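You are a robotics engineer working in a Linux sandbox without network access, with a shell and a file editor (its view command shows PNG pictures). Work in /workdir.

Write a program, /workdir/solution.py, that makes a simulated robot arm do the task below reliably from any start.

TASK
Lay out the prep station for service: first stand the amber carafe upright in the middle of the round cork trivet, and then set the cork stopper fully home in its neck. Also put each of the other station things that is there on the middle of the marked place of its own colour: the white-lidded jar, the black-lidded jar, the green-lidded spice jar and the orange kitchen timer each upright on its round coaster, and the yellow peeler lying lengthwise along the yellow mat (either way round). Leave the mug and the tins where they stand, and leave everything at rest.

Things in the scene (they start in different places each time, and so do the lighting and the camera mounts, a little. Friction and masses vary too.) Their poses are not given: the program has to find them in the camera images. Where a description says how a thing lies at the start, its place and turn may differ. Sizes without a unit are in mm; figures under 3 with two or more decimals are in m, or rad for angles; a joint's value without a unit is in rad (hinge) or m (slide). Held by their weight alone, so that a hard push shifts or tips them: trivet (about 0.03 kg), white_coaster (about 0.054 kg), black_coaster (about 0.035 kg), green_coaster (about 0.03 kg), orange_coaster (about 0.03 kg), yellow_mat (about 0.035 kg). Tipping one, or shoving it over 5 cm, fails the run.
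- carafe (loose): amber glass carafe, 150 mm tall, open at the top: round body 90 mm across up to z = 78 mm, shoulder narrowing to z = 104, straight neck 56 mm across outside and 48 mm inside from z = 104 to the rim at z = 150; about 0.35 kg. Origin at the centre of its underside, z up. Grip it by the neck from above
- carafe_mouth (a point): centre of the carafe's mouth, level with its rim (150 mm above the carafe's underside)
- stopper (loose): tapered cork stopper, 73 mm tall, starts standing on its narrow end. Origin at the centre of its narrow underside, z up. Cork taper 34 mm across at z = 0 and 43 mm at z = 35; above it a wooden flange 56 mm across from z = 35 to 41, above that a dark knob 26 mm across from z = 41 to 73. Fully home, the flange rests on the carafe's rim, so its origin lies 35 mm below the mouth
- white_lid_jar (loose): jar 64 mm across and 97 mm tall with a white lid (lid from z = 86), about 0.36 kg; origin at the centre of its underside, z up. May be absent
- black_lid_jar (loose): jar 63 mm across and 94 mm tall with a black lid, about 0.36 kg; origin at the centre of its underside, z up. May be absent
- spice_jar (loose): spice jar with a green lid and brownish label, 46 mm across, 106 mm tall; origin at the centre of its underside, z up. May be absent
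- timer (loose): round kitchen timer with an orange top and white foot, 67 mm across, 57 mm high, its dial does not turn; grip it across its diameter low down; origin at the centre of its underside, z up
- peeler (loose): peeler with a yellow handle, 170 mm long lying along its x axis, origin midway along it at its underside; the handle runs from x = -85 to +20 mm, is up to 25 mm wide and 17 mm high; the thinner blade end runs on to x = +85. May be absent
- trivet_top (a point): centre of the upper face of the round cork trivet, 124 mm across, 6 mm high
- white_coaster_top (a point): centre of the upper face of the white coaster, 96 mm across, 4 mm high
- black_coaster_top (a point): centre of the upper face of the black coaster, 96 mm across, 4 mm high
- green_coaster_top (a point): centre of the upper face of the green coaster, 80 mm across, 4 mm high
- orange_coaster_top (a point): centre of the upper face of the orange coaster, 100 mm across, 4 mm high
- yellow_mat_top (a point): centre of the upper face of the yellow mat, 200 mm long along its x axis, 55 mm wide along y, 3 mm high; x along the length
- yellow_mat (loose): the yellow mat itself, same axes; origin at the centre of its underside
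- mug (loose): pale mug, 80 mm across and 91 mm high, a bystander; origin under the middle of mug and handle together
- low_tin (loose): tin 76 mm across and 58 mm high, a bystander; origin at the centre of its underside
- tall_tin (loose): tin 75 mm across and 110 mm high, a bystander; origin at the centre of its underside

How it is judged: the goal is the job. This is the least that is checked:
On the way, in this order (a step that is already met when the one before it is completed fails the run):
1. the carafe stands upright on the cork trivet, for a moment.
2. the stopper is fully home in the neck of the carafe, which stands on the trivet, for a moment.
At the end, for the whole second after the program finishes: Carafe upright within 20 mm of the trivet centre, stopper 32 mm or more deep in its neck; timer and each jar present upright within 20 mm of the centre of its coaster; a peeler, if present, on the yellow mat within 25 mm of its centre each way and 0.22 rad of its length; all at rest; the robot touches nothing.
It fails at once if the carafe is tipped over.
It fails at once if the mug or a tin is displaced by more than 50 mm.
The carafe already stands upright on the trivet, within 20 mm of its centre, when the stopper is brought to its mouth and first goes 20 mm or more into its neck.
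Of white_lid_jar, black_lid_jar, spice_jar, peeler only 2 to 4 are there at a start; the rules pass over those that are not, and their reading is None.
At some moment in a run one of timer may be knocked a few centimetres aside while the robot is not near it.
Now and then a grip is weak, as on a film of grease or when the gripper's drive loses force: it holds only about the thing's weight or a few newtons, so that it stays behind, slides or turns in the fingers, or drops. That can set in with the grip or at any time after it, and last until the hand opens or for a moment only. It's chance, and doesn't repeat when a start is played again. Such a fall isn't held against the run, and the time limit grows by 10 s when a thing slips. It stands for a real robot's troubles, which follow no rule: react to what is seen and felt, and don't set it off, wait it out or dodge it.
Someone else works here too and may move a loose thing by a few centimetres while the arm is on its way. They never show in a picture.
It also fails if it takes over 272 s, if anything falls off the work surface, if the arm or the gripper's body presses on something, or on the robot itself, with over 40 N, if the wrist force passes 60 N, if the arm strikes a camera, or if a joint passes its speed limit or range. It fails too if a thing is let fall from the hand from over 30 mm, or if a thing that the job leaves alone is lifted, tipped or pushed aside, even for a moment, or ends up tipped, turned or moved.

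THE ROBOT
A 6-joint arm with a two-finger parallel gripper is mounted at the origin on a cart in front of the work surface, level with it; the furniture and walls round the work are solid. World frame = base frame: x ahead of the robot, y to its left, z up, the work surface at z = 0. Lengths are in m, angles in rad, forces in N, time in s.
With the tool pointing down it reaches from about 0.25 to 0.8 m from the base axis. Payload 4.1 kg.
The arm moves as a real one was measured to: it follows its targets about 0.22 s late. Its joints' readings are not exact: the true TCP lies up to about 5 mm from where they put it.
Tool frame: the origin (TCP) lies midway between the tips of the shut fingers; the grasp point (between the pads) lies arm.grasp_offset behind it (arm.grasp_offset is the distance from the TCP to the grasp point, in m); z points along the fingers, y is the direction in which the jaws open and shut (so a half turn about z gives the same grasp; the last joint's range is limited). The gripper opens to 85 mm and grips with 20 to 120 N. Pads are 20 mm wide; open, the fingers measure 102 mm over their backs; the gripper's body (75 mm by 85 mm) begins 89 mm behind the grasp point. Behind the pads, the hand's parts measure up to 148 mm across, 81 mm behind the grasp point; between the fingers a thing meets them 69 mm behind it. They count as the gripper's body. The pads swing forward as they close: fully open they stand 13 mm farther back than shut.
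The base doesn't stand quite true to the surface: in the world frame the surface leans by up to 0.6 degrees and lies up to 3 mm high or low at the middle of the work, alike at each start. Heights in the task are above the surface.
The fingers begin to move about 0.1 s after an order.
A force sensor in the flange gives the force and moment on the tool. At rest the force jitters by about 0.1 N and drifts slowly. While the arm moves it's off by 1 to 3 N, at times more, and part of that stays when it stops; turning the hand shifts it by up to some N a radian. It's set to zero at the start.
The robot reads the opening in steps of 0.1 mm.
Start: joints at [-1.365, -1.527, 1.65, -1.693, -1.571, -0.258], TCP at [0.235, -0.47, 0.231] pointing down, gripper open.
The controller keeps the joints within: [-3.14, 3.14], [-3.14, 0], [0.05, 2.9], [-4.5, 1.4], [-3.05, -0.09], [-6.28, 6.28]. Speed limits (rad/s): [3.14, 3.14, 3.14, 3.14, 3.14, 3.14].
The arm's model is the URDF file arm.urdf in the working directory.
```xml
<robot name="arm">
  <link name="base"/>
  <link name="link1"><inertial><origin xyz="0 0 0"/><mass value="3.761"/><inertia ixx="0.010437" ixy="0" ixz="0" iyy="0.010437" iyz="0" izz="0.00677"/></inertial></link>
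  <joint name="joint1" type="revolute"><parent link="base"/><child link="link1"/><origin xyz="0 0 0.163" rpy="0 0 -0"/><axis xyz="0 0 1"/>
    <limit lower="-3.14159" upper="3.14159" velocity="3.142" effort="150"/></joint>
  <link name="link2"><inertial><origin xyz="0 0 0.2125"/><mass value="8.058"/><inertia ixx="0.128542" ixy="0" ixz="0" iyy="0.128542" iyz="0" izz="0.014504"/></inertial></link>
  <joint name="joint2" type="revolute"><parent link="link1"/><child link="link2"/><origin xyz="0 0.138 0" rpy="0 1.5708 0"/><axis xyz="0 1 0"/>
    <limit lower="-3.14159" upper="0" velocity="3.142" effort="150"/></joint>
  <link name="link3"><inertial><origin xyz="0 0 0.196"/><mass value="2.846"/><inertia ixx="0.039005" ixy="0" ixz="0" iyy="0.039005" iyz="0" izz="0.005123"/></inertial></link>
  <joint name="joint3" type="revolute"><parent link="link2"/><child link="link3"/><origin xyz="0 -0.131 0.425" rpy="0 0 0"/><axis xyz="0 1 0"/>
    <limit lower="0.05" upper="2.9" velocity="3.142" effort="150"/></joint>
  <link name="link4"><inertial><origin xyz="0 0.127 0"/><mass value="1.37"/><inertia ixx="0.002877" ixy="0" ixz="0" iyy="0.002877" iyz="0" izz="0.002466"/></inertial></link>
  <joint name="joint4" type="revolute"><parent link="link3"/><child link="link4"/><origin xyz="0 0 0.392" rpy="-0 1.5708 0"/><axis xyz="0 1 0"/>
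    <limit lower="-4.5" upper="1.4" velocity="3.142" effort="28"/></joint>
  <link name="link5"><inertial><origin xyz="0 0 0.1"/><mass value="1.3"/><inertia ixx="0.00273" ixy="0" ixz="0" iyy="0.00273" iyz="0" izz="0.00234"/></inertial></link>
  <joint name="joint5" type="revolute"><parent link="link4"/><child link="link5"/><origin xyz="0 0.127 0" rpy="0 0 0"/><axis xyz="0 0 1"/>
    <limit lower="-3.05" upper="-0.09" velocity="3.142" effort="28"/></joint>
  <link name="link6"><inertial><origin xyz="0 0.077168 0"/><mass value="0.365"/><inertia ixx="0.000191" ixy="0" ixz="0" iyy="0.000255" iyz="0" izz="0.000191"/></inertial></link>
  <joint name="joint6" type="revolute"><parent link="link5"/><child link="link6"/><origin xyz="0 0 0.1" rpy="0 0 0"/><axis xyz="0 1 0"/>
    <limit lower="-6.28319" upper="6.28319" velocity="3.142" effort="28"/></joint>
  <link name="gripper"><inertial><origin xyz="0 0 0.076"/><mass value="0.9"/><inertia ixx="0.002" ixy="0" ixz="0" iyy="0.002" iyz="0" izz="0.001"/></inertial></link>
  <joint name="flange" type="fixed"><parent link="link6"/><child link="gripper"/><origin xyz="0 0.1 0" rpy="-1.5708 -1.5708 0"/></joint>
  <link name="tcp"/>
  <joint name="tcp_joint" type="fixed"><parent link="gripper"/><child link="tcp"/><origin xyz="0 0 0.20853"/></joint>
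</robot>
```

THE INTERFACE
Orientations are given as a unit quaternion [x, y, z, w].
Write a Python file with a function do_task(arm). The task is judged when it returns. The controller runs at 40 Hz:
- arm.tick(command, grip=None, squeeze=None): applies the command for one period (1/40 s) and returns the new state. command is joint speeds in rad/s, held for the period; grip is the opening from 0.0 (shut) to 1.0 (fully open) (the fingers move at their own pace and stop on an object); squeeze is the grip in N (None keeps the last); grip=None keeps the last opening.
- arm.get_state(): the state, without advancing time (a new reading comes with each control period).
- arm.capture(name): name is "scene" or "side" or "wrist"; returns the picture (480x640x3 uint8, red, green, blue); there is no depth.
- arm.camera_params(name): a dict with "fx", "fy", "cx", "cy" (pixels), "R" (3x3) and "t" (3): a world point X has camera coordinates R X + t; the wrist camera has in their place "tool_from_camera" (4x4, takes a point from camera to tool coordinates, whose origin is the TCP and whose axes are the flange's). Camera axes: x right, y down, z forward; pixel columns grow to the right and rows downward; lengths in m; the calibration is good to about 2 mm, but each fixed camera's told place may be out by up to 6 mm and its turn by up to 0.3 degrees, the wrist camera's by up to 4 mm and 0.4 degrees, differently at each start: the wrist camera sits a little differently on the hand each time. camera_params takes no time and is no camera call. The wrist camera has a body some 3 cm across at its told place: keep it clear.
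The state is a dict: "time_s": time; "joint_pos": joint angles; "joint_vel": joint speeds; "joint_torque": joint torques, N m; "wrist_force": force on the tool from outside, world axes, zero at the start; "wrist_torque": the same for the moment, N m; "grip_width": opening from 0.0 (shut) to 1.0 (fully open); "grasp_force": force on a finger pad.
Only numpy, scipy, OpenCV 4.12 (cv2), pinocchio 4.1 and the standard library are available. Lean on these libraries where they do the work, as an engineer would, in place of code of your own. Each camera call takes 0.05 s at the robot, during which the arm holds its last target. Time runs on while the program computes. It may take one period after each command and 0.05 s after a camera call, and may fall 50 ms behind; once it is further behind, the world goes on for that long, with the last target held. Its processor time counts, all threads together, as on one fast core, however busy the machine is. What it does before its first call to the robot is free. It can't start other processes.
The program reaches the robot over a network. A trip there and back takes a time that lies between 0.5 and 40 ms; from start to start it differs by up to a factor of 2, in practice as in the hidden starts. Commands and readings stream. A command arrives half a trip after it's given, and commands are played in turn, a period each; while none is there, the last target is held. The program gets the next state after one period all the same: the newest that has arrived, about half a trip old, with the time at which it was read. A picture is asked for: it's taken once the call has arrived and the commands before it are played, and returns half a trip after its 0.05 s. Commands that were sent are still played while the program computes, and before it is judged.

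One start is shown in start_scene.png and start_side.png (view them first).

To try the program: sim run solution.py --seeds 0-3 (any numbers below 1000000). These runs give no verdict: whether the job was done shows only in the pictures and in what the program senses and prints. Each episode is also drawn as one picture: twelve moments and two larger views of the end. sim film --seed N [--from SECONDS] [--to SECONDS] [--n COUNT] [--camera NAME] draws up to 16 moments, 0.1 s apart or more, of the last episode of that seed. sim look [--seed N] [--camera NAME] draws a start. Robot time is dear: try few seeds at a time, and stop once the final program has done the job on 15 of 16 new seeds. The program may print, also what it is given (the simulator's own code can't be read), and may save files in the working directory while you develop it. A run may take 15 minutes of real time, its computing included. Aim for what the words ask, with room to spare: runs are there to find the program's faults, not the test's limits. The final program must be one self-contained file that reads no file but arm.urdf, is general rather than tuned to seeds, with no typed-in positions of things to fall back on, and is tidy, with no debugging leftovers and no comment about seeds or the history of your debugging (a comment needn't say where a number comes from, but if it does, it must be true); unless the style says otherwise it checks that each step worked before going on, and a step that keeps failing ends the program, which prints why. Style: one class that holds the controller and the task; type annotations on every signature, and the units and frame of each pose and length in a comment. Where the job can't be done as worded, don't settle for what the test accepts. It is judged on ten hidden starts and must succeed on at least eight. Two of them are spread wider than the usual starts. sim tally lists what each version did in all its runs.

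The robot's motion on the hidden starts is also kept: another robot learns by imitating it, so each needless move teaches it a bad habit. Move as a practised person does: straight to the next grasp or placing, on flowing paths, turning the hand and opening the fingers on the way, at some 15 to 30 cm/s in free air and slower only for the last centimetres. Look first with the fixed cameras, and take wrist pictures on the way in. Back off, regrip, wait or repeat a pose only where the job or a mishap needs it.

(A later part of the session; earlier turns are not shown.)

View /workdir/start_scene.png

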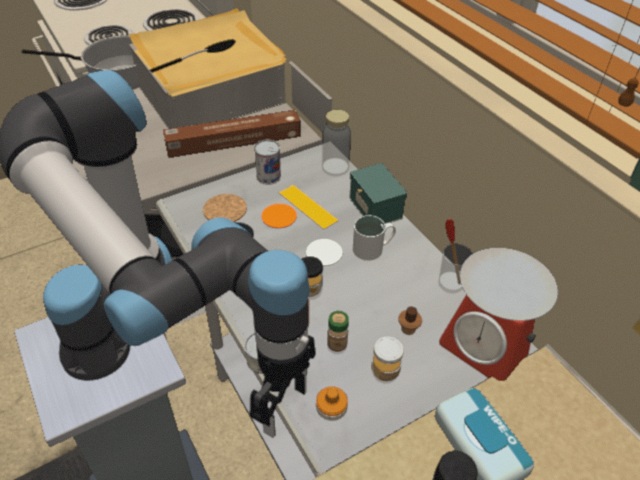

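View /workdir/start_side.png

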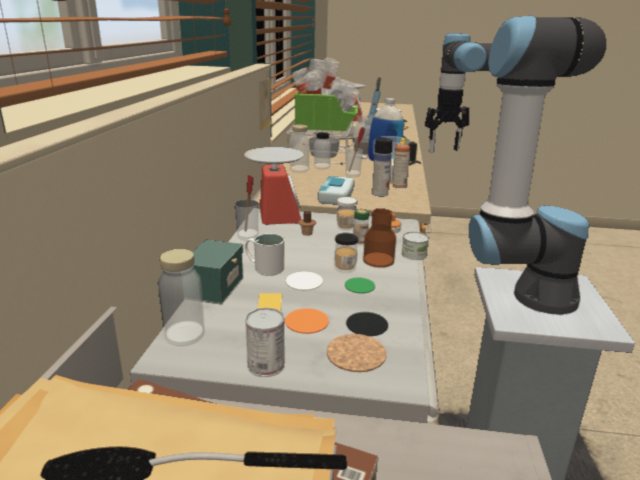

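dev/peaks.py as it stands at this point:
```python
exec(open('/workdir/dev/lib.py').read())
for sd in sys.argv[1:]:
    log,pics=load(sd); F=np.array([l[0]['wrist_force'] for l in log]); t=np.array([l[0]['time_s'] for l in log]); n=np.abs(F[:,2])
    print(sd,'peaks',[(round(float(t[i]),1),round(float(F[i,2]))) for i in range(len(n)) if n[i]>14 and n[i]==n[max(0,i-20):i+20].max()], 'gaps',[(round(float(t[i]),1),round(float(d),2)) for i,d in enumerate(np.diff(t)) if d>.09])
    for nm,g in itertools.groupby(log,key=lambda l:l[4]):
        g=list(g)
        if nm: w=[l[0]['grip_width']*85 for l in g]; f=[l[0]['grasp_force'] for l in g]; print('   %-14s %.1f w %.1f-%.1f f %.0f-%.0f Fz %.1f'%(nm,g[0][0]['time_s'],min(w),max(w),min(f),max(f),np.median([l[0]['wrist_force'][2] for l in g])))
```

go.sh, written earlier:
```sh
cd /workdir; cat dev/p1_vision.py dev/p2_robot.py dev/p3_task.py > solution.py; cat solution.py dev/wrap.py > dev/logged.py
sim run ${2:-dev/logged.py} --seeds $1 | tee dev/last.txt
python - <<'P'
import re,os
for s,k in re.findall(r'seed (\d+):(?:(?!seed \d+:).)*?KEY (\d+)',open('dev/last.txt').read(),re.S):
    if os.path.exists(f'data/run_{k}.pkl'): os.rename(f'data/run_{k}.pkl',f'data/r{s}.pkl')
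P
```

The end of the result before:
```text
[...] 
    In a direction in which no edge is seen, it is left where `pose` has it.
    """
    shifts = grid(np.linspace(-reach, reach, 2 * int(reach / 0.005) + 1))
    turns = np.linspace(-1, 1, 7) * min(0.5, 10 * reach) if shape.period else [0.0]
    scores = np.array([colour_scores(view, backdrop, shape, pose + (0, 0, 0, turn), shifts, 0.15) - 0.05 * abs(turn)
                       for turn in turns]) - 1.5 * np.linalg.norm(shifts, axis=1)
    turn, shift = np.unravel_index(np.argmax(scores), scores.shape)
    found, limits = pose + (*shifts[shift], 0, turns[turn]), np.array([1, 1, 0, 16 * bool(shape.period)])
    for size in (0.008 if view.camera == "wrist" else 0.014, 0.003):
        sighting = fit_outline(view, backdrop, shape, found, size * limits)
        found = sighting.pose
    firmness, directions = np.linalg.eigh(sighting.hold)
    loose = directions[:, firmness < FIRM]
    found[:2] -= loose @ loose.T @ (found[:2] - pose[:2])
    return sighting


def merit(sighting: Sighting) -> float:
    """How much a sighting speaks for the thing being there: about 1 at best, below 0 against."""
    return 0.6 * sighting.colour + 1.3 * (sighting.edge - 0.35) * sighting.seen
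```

```bash
cd /workdir && sed -n 258,495p dev/p3_task.py
```

```bash
cd /workdir && bash dev/go.sh 28,31,27,30 >/dev/null; cat dev/last.txt; python dev/peaks.py 28 31 27 30
```

```text
    def align(self, view: View) -> Iterator[bool]:
        """Correct a fixed camera's aim, in this view too, by the things that were measured from close by."""
        errors = []
        for name in sorted(self.exact):
            if name in self.exact and name != self.load:
                known = self.poses[name]
                sighting = measure(view, self.backdrop(view, name), self.shape(name), known, 0.012)
                if merit(sighting) > 0.6 and sighting.seen > 0.8:
                    errors.append(project(view.matrix, sighting.pose[:3]) - project(view.matrix, known[:3]))
                yield True
        if len(errors) >= 2:
            self.aim[view.camera] += np.median(errors, axis=0)
            view.matrix[:2] += np.outer(np.median(errors, axis=0), view.matrix[2])

    def search(self, name: str, shape: Shape, views: list[View],
               backdrops: list[Backdrop]) -> Generator[bool, None, list[Finding]]:
        """Search the whole table for a thing of the given shape; returns the few likeliest findings."""
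        axes = [np.arange(low + 0.01, high, 0.01) for low, high in zip(TABLE_LOW, TABLE_HIGH)]
        cells = np.stack(np.meshgrid(*axes, indexing="ij"), axis=-1)  # (x, y), m, world
        free = np.ones(cells.shape[:2], bool)
        for x, y, radius in (self.obstacles((name,)) if shape.height > 0.01 else FIXTURES)[:, :3]:
            free &= np.hypot(cells[..., 0] - x, cells[..., 1] - y) > radius + shape.radius - 0.025
        if shape.period:  # there is a turn to try as well, so keep to where its colour is unexplained
            part, hint = max(shape.parts, key=lambda part: part.weight * np.ptp(part.corners)), np.zeros_like(free)
            for view, backdrop in zip(views, backdrops):
                index = flat_index(project(view.matrix, np.dstack([cells, np.full(free.shape, shape.height / 2)])))
                hint |= ((view.bits.ravel()[index] & part.colour > 0) & (view.robot.ravel()[index] == 0)
                         & (backdrop.colour.ravel()[index] & (part.colour | VAGUE * (shape.height > 0.02)) == 0))
            free &= cv2.dilate(hint.astype(np.uint8), np.ones((9, 9))) > 0
        turns = np.arange(0, shape.period, np.pi / 12) if shape.period else np.zeros(1)
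        scores = np.zeros((len(turns), *free.shape), np.float32)
        for view, backdrop in zip(views, backdrops):
            middle = view.eye[:2] if view.camera == "wrist" else (TABLE_LOW + TABLE_HIGH) / 2
            for number, turn in enumerate(turns):
                layer = np.full(free.shape, -1, np.float32)
                layer[free] = colour_scores(view, backdrop, shape, np.r_[middle, 0, turn], cells[free] - middle)
                scores[number] += layer + cv2.dilate(layer, np.ones((3, 3)))
                yield True
        findings = []
        for _ in range(4):
            number, row, column = np.unravel_index(np.argmax(scores), scores.shape)
            scores[:, np.linalg.norm(cells - cells[row, column], axis=2) < 0.035] = -9
            guess = self.resting(name, np.r_[cells[row, column], 0, turns[number]])
            findings.append(find(views, backdrops, shape, guess))
            yield True
        return findings

    def locate(self, name: str, views: list[View]) -> Generator[bool, None, None]:
        """Check a thing's pose against some views, and search for the thing if they do not confirm it."""
        known, shape = self.poses.get(name), self.shape(name)
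        backdrops = [self.backdrop(view, name) for view in views]
        findings, stay = [], -np.inf
        if known is not None:
            findings.append(find(views, backdrops, shape, known))
            stay = sum(merit(fit_outline(view, backdrop, shape, known, np.array([0.004, 0.004, 0, 0])))
                       for view, backdrop in zip(views, backdrops))
            yield True
        if not findings or findings[0].merit < 1.0:
            for finding in (yield from self.search(name, SHAPES[name], views, backdrops)):
                far = known is not None and np.linalg.norm(finding.pose[:2] - known[:2]) > 0.07
                findings.append(finding._replace(merit=finding.merit - 0.15 * far))
        if name in LYING and name in self.present and name not in self.exact:
            findings += yield from self.search(name, LYING[name], views, backdrops)
        if self.poses.get(name) is not known or name == self.load:
            return  # there has been newer word of it in the meantime
        best = max(findings, key=lambda finding: finding.merit)
        if name in self.exact:
            moved = best.merit > max(stay + 0.3, FOUND) and np.linalg.norm(best.pose[:2] - known[:2]) > 0.012
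        else:
            moved = best.merit > FOUND
        if moved:
            self.poses[name] = self.resting(name, best.pose)
            self.exact.discard(name)
            self.lying = self.lying - {name} if best.shape is SHAPES[name] else self.lying | {name}
        elif known is not None and best.merit < FOUND and stay < -0.15 and name not in BYSTANDERS:
            del self.poses[name]
            self.exact.discard(name)

    def survey(self, views: list[View], names: list[str]) -> Iterator[bool]:
        """Bring the poses of the named things up to date from some views, a slice at a time."""
        for view in views:
            if view.camera in self.aim:
                yield from self.align(view)
        for name in names:
            if name != self.load:
                yield from self.locate(name, views)

    def most_wanted(self, first: str) -> list[str]:
        """All things' names: the given one, those not yet found, those only roughly known, then the rest."""
        return sorted(SHAPES, key=lambda name: (name != first, name in self.poses, name in self.exact))

    def look_round(self, names: list[str], cameras: tuple[str, ...], height: float) -> None:
        """Raise the empty hand clear, to `height` (m, world) at least, and survey the named things."""
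        self.survey_job = self.glance_job = None
        self.route.append((self.carrot + (0, 0, max(self.way_out(), height - self.carrot[2]), 0, 0), CLIMB))
        self.run_route(np.inf)
        self.survey_job = self.survey([self.look(camera) for camera in cameras], names)
        while self.survey_job:
            self.tick()

    # ------------------------------------------------------------------ looks from close by
    def in_frame(self, name: str, matrix: Array, border: float) -> bool:
        """Whether a thing's middle is more than `border` pixels inside the picture of a 3x4 camera matrix."""
        pixel = project(matrix, self.poses[name][:3] + (0, 0, 0.7 * self.shape(name).height))
        return bool(border < pixel[0] < 640 - border and border < pixel[1] < 450 - border)

    def refine(self, view: View, name: str, reach: float, least_seen: float) -> bool | None:
        """Measure a thing in a wrist view within `reach` (m) of where it should be.

        Returns whether it was found, or None if less than the share `least_seen` of it can be seen.
        """
        if name not in self.poses or not self.in_frame(name, view.matrix, 0):
            return None
        shape, known, backdrop = self.shape(name), self.poses[name], self.backdrop(view, name)
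        guesses = [known]
        if name == "peeler":  # from afar its blade may have been put on the wrong end of the handle
            guesses.append(np.r_[to_world(np.array([-0.065, 0, 0]), known), known[3] + np.pi])
        best = max((measure(view, backdrop, shape, guess, 0.01) for guess in guesses), key=merit)
        if reach > 0.01 and (best.edge < 0.6 or best.colour < 0.7 * best.seen):
            wider = measure(view, backdrop, shape, best.pose, reach)
            best = wider if merit(wider) > merit(best) + 0.05 and wider.edge > best.edge - 0.02 else best
        if best.seen < least_seen:
            return None
        if best.edge < (0.38 if best.seen > 0.5 else 0.55) or best.colour < 0:
            return False
        if (self.load, name) == ("stopper", "carafe") and (
                best.seen < 0.7 or np.linalg.norm(best.pose[:2] - known[:2]) < 0.006):
            return True  # where it was set down is known better than a picture in passing tells
        self.poses[name] = self.resting(name, best.pose)
        if np.linalg.eigvalsh(best.hold)[0] > FIRM:
            self.exact.add(name)
        return True

    def refine_others(self, view: View, done: str) -> Iterator[bool]:
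        """Measure the things in a wrist view, all but `done`, that are only roughly known so far."""
        for name in list(self.poses):
            if name not in (done, self.load, *self.exact):
                self.refine(view, name, 0.025, 0.7)
                yield True

    def fit_load(self, view: View, pose: Array, limits: tuple[float, float, float, float]) -> Sighting:
        """Measure the load in a wrist view near `pose` (level frame), within limits as for `fit_outline`."""
        matrix = self.wrist_matrix()
        matrix[:, :3] = matrix[:, :3] @ tool_axes(0.0, self.load_lean).T
        view = view._replace(matrix=matrix, eye=-np.linalg.solve(matrix[:, :3], matrix[:, 3]), robot=view.robot >> 1)
        return fit_outline(view, BLANK, SHAPES[self.load], pose, np.array(limits))

    def check_load(self, view: View) -> None:
        """Tell from a wrist view whether the load has slid or turned in the fingers, and allow for it."""
        mark = self.load_mark
        now = self.fit_load(view, mark.pose - (0, 0, self.slide, 0), (0.001, 0.0, 0.004, 0.0))
        lower = max((self.fit_load(view, mark.pose - (0, 0, slide, 0), (0.002, 0.0, 0.005, 0.0))
                     for slide in np.arange(self.slide + 0.009, 0.05, 0.009)),
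                    key=lambda sighting: sighting.edge, default=now)
        self.debug = np.array([(mark.pose[2] - lower.pose[2]) * 1000, lower.edge * 100, now.edge * 100, mark.edge * 100])
        if lower.edge > max(now.edge + 0.06, 0.8 * mark.edge):
            self.load_pose[2] -= mark.pose[2] - lower.pose[2] - self.slide
            self.slide, self.doubt = mark.pose[2] - lower.pose[2], 0.005
            print(f"The {self.load} has slid {self.slide * 1000:.0f} mm in the fingers.")
        elif now.edge < 0.7 * mark.edge:
            self.doubt = 0.02

    def glance(self, name: str, reach: float) -> bool | None:
        """Take a wrist picture, check the load in it and seek a thing within `reach` (m), as `refine` does."""
        view = self.look("wrist")
        if self.load:
            self.check_load(view)
        self.command()
        self.glance_job = self.refine_others(view, name)
        return self.refine(view, name, reach, 0.25 if self.load else 0.4)

    def wants_picture(self, watched: str, distance: float, waited: float) -> bool:
        """Whether a wrist picture is due, `distance` (m) from the goal and `waited` (s) after the last one."""
        if self.load:
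            lighter = self.push() > max(2.0, 0.6 * GRIPS[self.load].weight)
            return waited > (0.15 if lighter else 0.4 if distance < 0.15 else 0.6)
        matrix = self.wrist_matrix() @ np.linalg.inv(self.tool_frame(self.state["joint_pos"]))
        return waited > 0.4 and distance < 0.16 and self.in_frame(watched, matrix, 50)

    # ------------------------------------------------------------------ choosing hand poses
    def grip(self, name: str) -> Grip:
        """How a thing is gripped as it now stands or lies."""
        if name in self.lying:
            width = FALLEN[name][2]
            return GRIPS[name]._replace(width=width, opening=min(FULL_OPENING, width + 0.03))
        return GRIPS[name]

    def goal_pose(self, name: str) -> Array:
        """The pose (world) at which a thing belongs."""
        place = GRIPS[name].place
        return self.poses[place] + (0, 0, SHAPES[place].height - STOPPER_DEPTH * (name == "stopper"), 0)

    def grasp_options(self, name: str) -> tuple[Array, Array]:
        """The ways to take a thing, as hand poses in the thing's frame, and what each costs in itself."""
        grip = self.grip(name)
        if name in self.lying:  # leaning towards its top, so that the hand can tip it upright
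            past, radius = BITE + swing_back(grip.width), SHAPES[name].radius
            ways = [(-past * np.sin(lean), 0, radius - past * np.cos(lean), yaw, lean * np.cos(yaw), 2 * abs(lean - 0.7))
                    for lean in (0.4, 0.55, 0.7, 0.85) for yaw in (0, np.pi)]
        elif SHAPES[name].period:  # the hand leans along it only to keep clear of a neighbour
            ways = [(x, 0, grip.height + 0.008 * abs(np.sin(lean)), yaw, lean, 0.3 * rank + 1.5 * abs(lean))
                    for rank, x in enumerate(grip.along) for yaw in (0, np.pi) for lean in (0, -0.35, 0.35, -0.6, 0.6)]
        else:
            ways = [(0, 0, grip.height, yaw, 0, 0) for yaw in ALL_YAWS]
        return np.array(ways)[:, :5], np.array(ways)[:, 5]

    def best_grasp(self, name: str) -> tuple[Array, float]:
        """The best hand pose in a thing's frame at which to take it, and the cost of taking and placing."""
        grip, (options, cost) = self.grip(name), self.grasp_options(name)
        poses = hand_poses(options, self.poses[name])
        cost += crowding(hand_bulk(grip.opening), poses, self.obstacles((name,))) + strain(poses, self.carrot[3])
        if grip.place in self.poses and name not in self.lying:
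            ends = [hand_poses(options, self.goal_pose(name) + (0, 0, 0, turn)) for turn in (0, np.pi)]
            bulk, obstacles = hand_bulk(grip.width + RELEASE), self.obstacles((name, grip.place))
            if SHAPES[name].period:
                cost += np.min([crowding(bulk, end, obstacles) + strain(end, poses[:, 3]) for end in ends], axis=0)
            else:
                cost += crowding(bulk, ends[0], obstacles).min()
            taken = columns(SHAPES[name], self.goal_pose(name))[:, None]
            gaps = np.linalg.norm(taken[..., :2] - obstacles[:, :2], axis=2) - taken[..., 2] - obstacles[:, 2]
            cost += 20 * (gaps.min() < 0)  # its place is taken: better to move something else first
        return options[np.argmin(cost)], float(cost.min())

    def release_options(self, turns: Array) -> Array:
        """Hand poses, in the frame of a pose, that put the load on that pose turned by each of `turns` (rad)."""
        return np.array([(*to_world(-self.load_pose[:3], np.array([0, 0, 0, yaw])), yaw, self.load_lean)
                         for yaw in turns - self.load_pose[3]])

    def best_release(self, name: str) -> Array:
        """The best hand pose, in the frame of the goal pose, at which to set the load down."""
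        options = self.release_options(np.array([0, np.pi]) if SHAPES[name].period else ALL_YAWS)
        poses, grip = hand_poses(options, self.goal_pose(name)), GRIPS[name]
        cost = crowding(hand_bulk(grip.width + RELEASE), poses, self.obstacles((grip.place,)))
        return options[np.argmin(cost + strain(poses, self.carrot[3]))] + (0, 0, -self.slide, 0, 0)

    def follower(self, choose: Callable[[], Array], anchor: Callable[[], Array]) -> Callable[[bool], Array]:
        """An `aim` for `close_in`: the hand pose that `choose` gives in the frame of the pose `anchor`."""
        relative, yaw = np.zeros(5), 0.0
```

```text
seed 28: ran (46.44 s, 1.02 s of it while the program computed)
  peaks (forces smoothed over 0.04 s; joint_speed as a share of its limit): {'wrist_N': 11.8, 'joint_speed': 0.55}
  printed:
    KEY 48581855
    1.2 carafe
    8.0 carafe touch [-0.2 -0.  -2.7] [ 5.7 48.  56.3 61.8]
    8.4   off [-0.2 -0. ]
    8.4 stopper
    17.7 stopper touch [-0.   0.  -3.4] [ 2.7 62.7 66.7 75.3]
    18.1   off [-0.5  0.2]
    18.1 black_lid_jar
    24.1 black_lid_jar touch [-0.3  0.  -2.8] [ 2.7 61.5 73.9 71.7]
    24.4   off [-0.1 -0.2]
    24.4 timer
    33.5 timer touch [-0.1 -0.  -2.9] [ 2.7 56.4 61.1 61.4]
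    33.8   off [-0.1 -0. ]
    33.8 peeler
    41.0 peeler touch [-0.   0.  -2.2] [ 2.7 60.9 66.6 66.7]
    41.3   off [ 1.5 -1.9]
    45.0 Everything is in its place.
    45.0 END {'carafe': [-0.0, -0.0], 'stopper': [-0.0, 0.0], 'peeler': [2.0, -2.0], 'black_lid_jar': [-0.0, -0.0], 'timer': [-0.0, -0.0]}
seed 31: ran (63.02 s, 1.18 s of it while the program computed)
  peaks (forces smoothed over 0.04 s; joint_speed as a share of its limit): {'wrist_N': 14.48, 'joint_speed': 0.29}; upsets: ['carafe was moved 18 mm at 2.1 s', 'timer knocked at 36.6 s']
  printed:
    KEY 49262538
    1.2 carafe
    8.4 carafe touch [-0.2  0.  -3. ] [ 5.7 45.3 54.3 54.2]
    8.8   off [0.1 0. ]
    8.8 stopper
    16.1 stopper touch [-0.   0.  -2.9] [ 2.7 61.5 64.  72.1]
    16.4   off [-0.  0.]
    16.4 peeler
    24.5 peeler touch [-0.4  0.1 -3. ] [ 2.7 61.8 69.4 71. ]
    24.8   off [ 0.5 -0.1]
    24.8 black_lid_jar
    31.8 black_lid_jar touch [-0.2  0.1 -3. ] [ 2.7 59.1 74.3 73.9]
    32.1   off [-0.2  0.1]
    32.1 spice_jar
    40.9 spice_jar touch [-0.1 -0.  -3.2] [ 2.7 60.5 72.7 75.9]
    41.2   off [-0.1  0.5]
    41.2 white_lid_jar
    50.2 white_lid_jar touch [-0.1  0.  -3.3] [ 9.  53.  54.8 51.4]
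    50.6   off [0.1 1.1]
    50.6 timer
    56.9 timer touch [ 0.   0.  -3.2] [ 2.7 54.7 60.9 60.6]
    57.2   off [ 0.4 -0.2]
    61.6 Everything is in its place.
    61.6 END {'carafe': [0.0, 0.0], 'stopper': [-0.0, 0.0], 'peeler': [1.0, -0.0], 'spice_jar': [-0.0, 1.0], 'white_lid_jar': [0.0, 1.0], 'black_lid_jar': [-0.0, 0.0], 'timer': [0.0, -0.0]}
seed 27: ran (54.28 s, 0.95 s of it while the program computed)
  peaks (forces smoothed over 0.04 s; joint_speed as a share of its limit): {'wrist_N': 8.78, 'joint_speed': 0.22}; upsets: ['carafe was moved 32 mm at 2.6 s']
  printed:
    KEY 49981771
    1.2 carafe
    7.8 carafe touch [-0.2  0.  -2.8] [ 5.7 47.8 60.1 61.3]
    8.2   off [-0.3  0. ]
    8.2 stopper
    11.9 The grip on the stopper is weak: gripping it again.
    16.7 stopper touch [ 0.   0.  -3.4] [ 2.7 59.4 62.9 70.5]
    17.0   off [-0.8  0.5]
    17.0 white_lid_jar
    22.2 white_lid_jar touch [-0.2  0.  -2.9] [ 7.7 52.8 56.9 53.2]
    22.6   off [ 0.6 -0.1]
    22.6 black_lid_jar
    31.4 black_lid_jar touch [-0.4 -0.2 -3. ] [ 2.7 65.8 75.7 75.2]
    31.7   off [-0.4 -0.2]
    31.7 peeler
    39.7 peeler touch [-0.   0.  -3.2] [ 2.7 45.6 58.6 45.1]
    40.0   off [0.5 0.2]
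    40.0 timer
    48.8 timer touch [-0.1 -0.  -2.8] [ 2.7 54.2 59.4 59.8]
    49.1   off [-0.1 -0. ]
    52.9 Everything is in its place.
    52.9 END {'carafe': [-0.0, 0.0], 'stopper': [-1.0, 0.0], 'peeler': [0.0, 0.0], 'white_lid_jar': [1.0, -0.0], 'black_lid_jar': [-0.0, -0.0], 'timer': [-0.0, -0.0]}
seed 30: ran (60.98 s, 1.03 s of it while the program computed)
  peaks (forces smoothed over 0.04 s; joint_speed as a share of its limit): {'wrist_N': 11.7, 'joint_speed': 0.55}
  printed:
    KEY 51083285
    1.2 carafe
    8.3 carafe touch [-0.2 -0.  -2.9] [ 5.7 46.1 55.2 58.4]
    8.7   off [-0.2  0.8]
    8.7 stopper
    13.1 The grip on the stopper is weak: gripping it again.
    18.6 stopper touch [-0.   0.  -3.4] [ 4.3 62.8 62.4 70. ]
    19.0   off [-0.  0.]
    19.0 spice_jar
    24.7 spice_jar touch [-0.   0.  -3.2] [ 2.7 69.1 75.2 69.7]
    25.1   off [0.6 0. ]
    25.1 white_lid_jar
    29.8 The white_lid_jar has slid 14 mm in the fingers.
    32.1 white_lid_jar touch [-0.1 -0.  -9.4] [16.9 50.7 52.4 48.4]
    32.4   off [ 2.3 -2.5]
    32.4 black_lid_jar
    38.9 black_lid_jar touch [-0.4  0.2 -2.9] [ 2.7 67.8 74.2 69.3]
    39.2   off [0.2 0.2]
    39.2 peeler
    46.2 peeler touch [ 0.3 -0.1 -2.6] [ 2.7 58.8 65.  39. ]
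    46.6   off [ 0.6 -1.6]
    46.6 timer
    55.1 timer touch [-0.   0.  -2.8] [ 2.7 54.8 63.4 61.5]
    55.4   off [-0.  0.]
    59.6 Everything is in its place.
    59.6 END {'carafe': [-0.0, 1.0], 'stopper': [-0.0, 0.0], 'peeler': [1.0, -2.0], 'spice_jar': [1.0, 0.0], 'white_lid_jar': [2.0, -2.0], 'black_lid_jar': [0.0, 0.0], 'timer': [-0.0, 0.0]}
seed 27 drawn, picture: /workdir/pics/film_80_27.png
seed 28 drawn, picture: /workdir/pics/film_80_28.png
seed 30 drawn, picture: /workdir/pics/film_80_30.png
seed 31 drawn, picture: /workdir/pics/film_80_31.png
4 run
28 peaks [] gaps [(0.3, 0.94)]
   carafe         4.3 w 54.8-54.8 f 26-27 Fz -2.8
   stopper        12.8 w 23.9-23.9 f 26-26 Fz -0.3
   black_lid_jar  21.4 w 61.6-61.8 f 25-28 Fz -3.7
   timer          28.7 w 65.7-65.7 f 28-28 Fz -0.9
   peeler         38.2 w 18.7-18.7 f 25-26 Fz -0.2
31 peaks [(3.8, 20)] gaps [(0.3, 1.0)]
   carafe         3.9 w 55.1-55.1 f 26-27 Fz -3.1
   stopper        12.2 w 23.9-23.9 f 25-26 Fz -0.6
   peeler         20.6 w 20.5-20.5 f 25-26 Fz -0.7
   black_lid_jar  28.8 w 61.6-61.8 f 26-28 Fz -4.0
   spice_jar      36.0 w 43.9-43.9 f 25-26 Fz -1.1
   white_lid_jar  46.3 w 62.0-62.0 f 27-28 Fz -3.2
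   timer          54.2 w 65.7-65.8 f 27-28 Fz -1.1
27 peaks [(4.7, 22)] gaps [(0.3, 0.98)]
   carafe         4.8 w 55.1-55.1 f 26-27 Fz -3.8
   stopper        11.7 w 24.0-25.3 f 5-26 Fz 2.0
   stopper        12.6 w 23.9-23.9 f 26-26 Fz -0.4
   white_lid_jar  20.0 w 62.0-62.1 f 25-28 Fz -3.5
   black_lid_jar  26.7 w 61.8-61.8 f 26-28 Fz -3.5
   peeler         35.7 w 21.2-21.2 f 26-26 Fz -0.4
   timer          44.7 w 65.7-65.8 f 27-27 Fz -1.1
30 peaks [] gaps [(0.3, 0.96)]
   carafe         4.0 w 53.8-53.8 f 27-27 Fz -3.5
   stopper        13.0 w 23.9-25.3 f 3-26 Fz 1.6
   stopper        13.8 w 23.9-23.9 f 26-26 Fz -0.7
   spice_jar      22.5 w 43.8-43.8 f 25-26 Fz -0.9
   white_lid_jar  27.7 w 61.3-62.1 f 20-33 Fz -4.3
   black_lid_jar  36.1 w 61.8-61.8 f 25-28 Fz -2.9
   peeler         42.3 w 20.4-20.4 f 25-26 Fz -0.6
   timer          50.8 w 65.7-65.7 f 27-28 Fz -1.3
```

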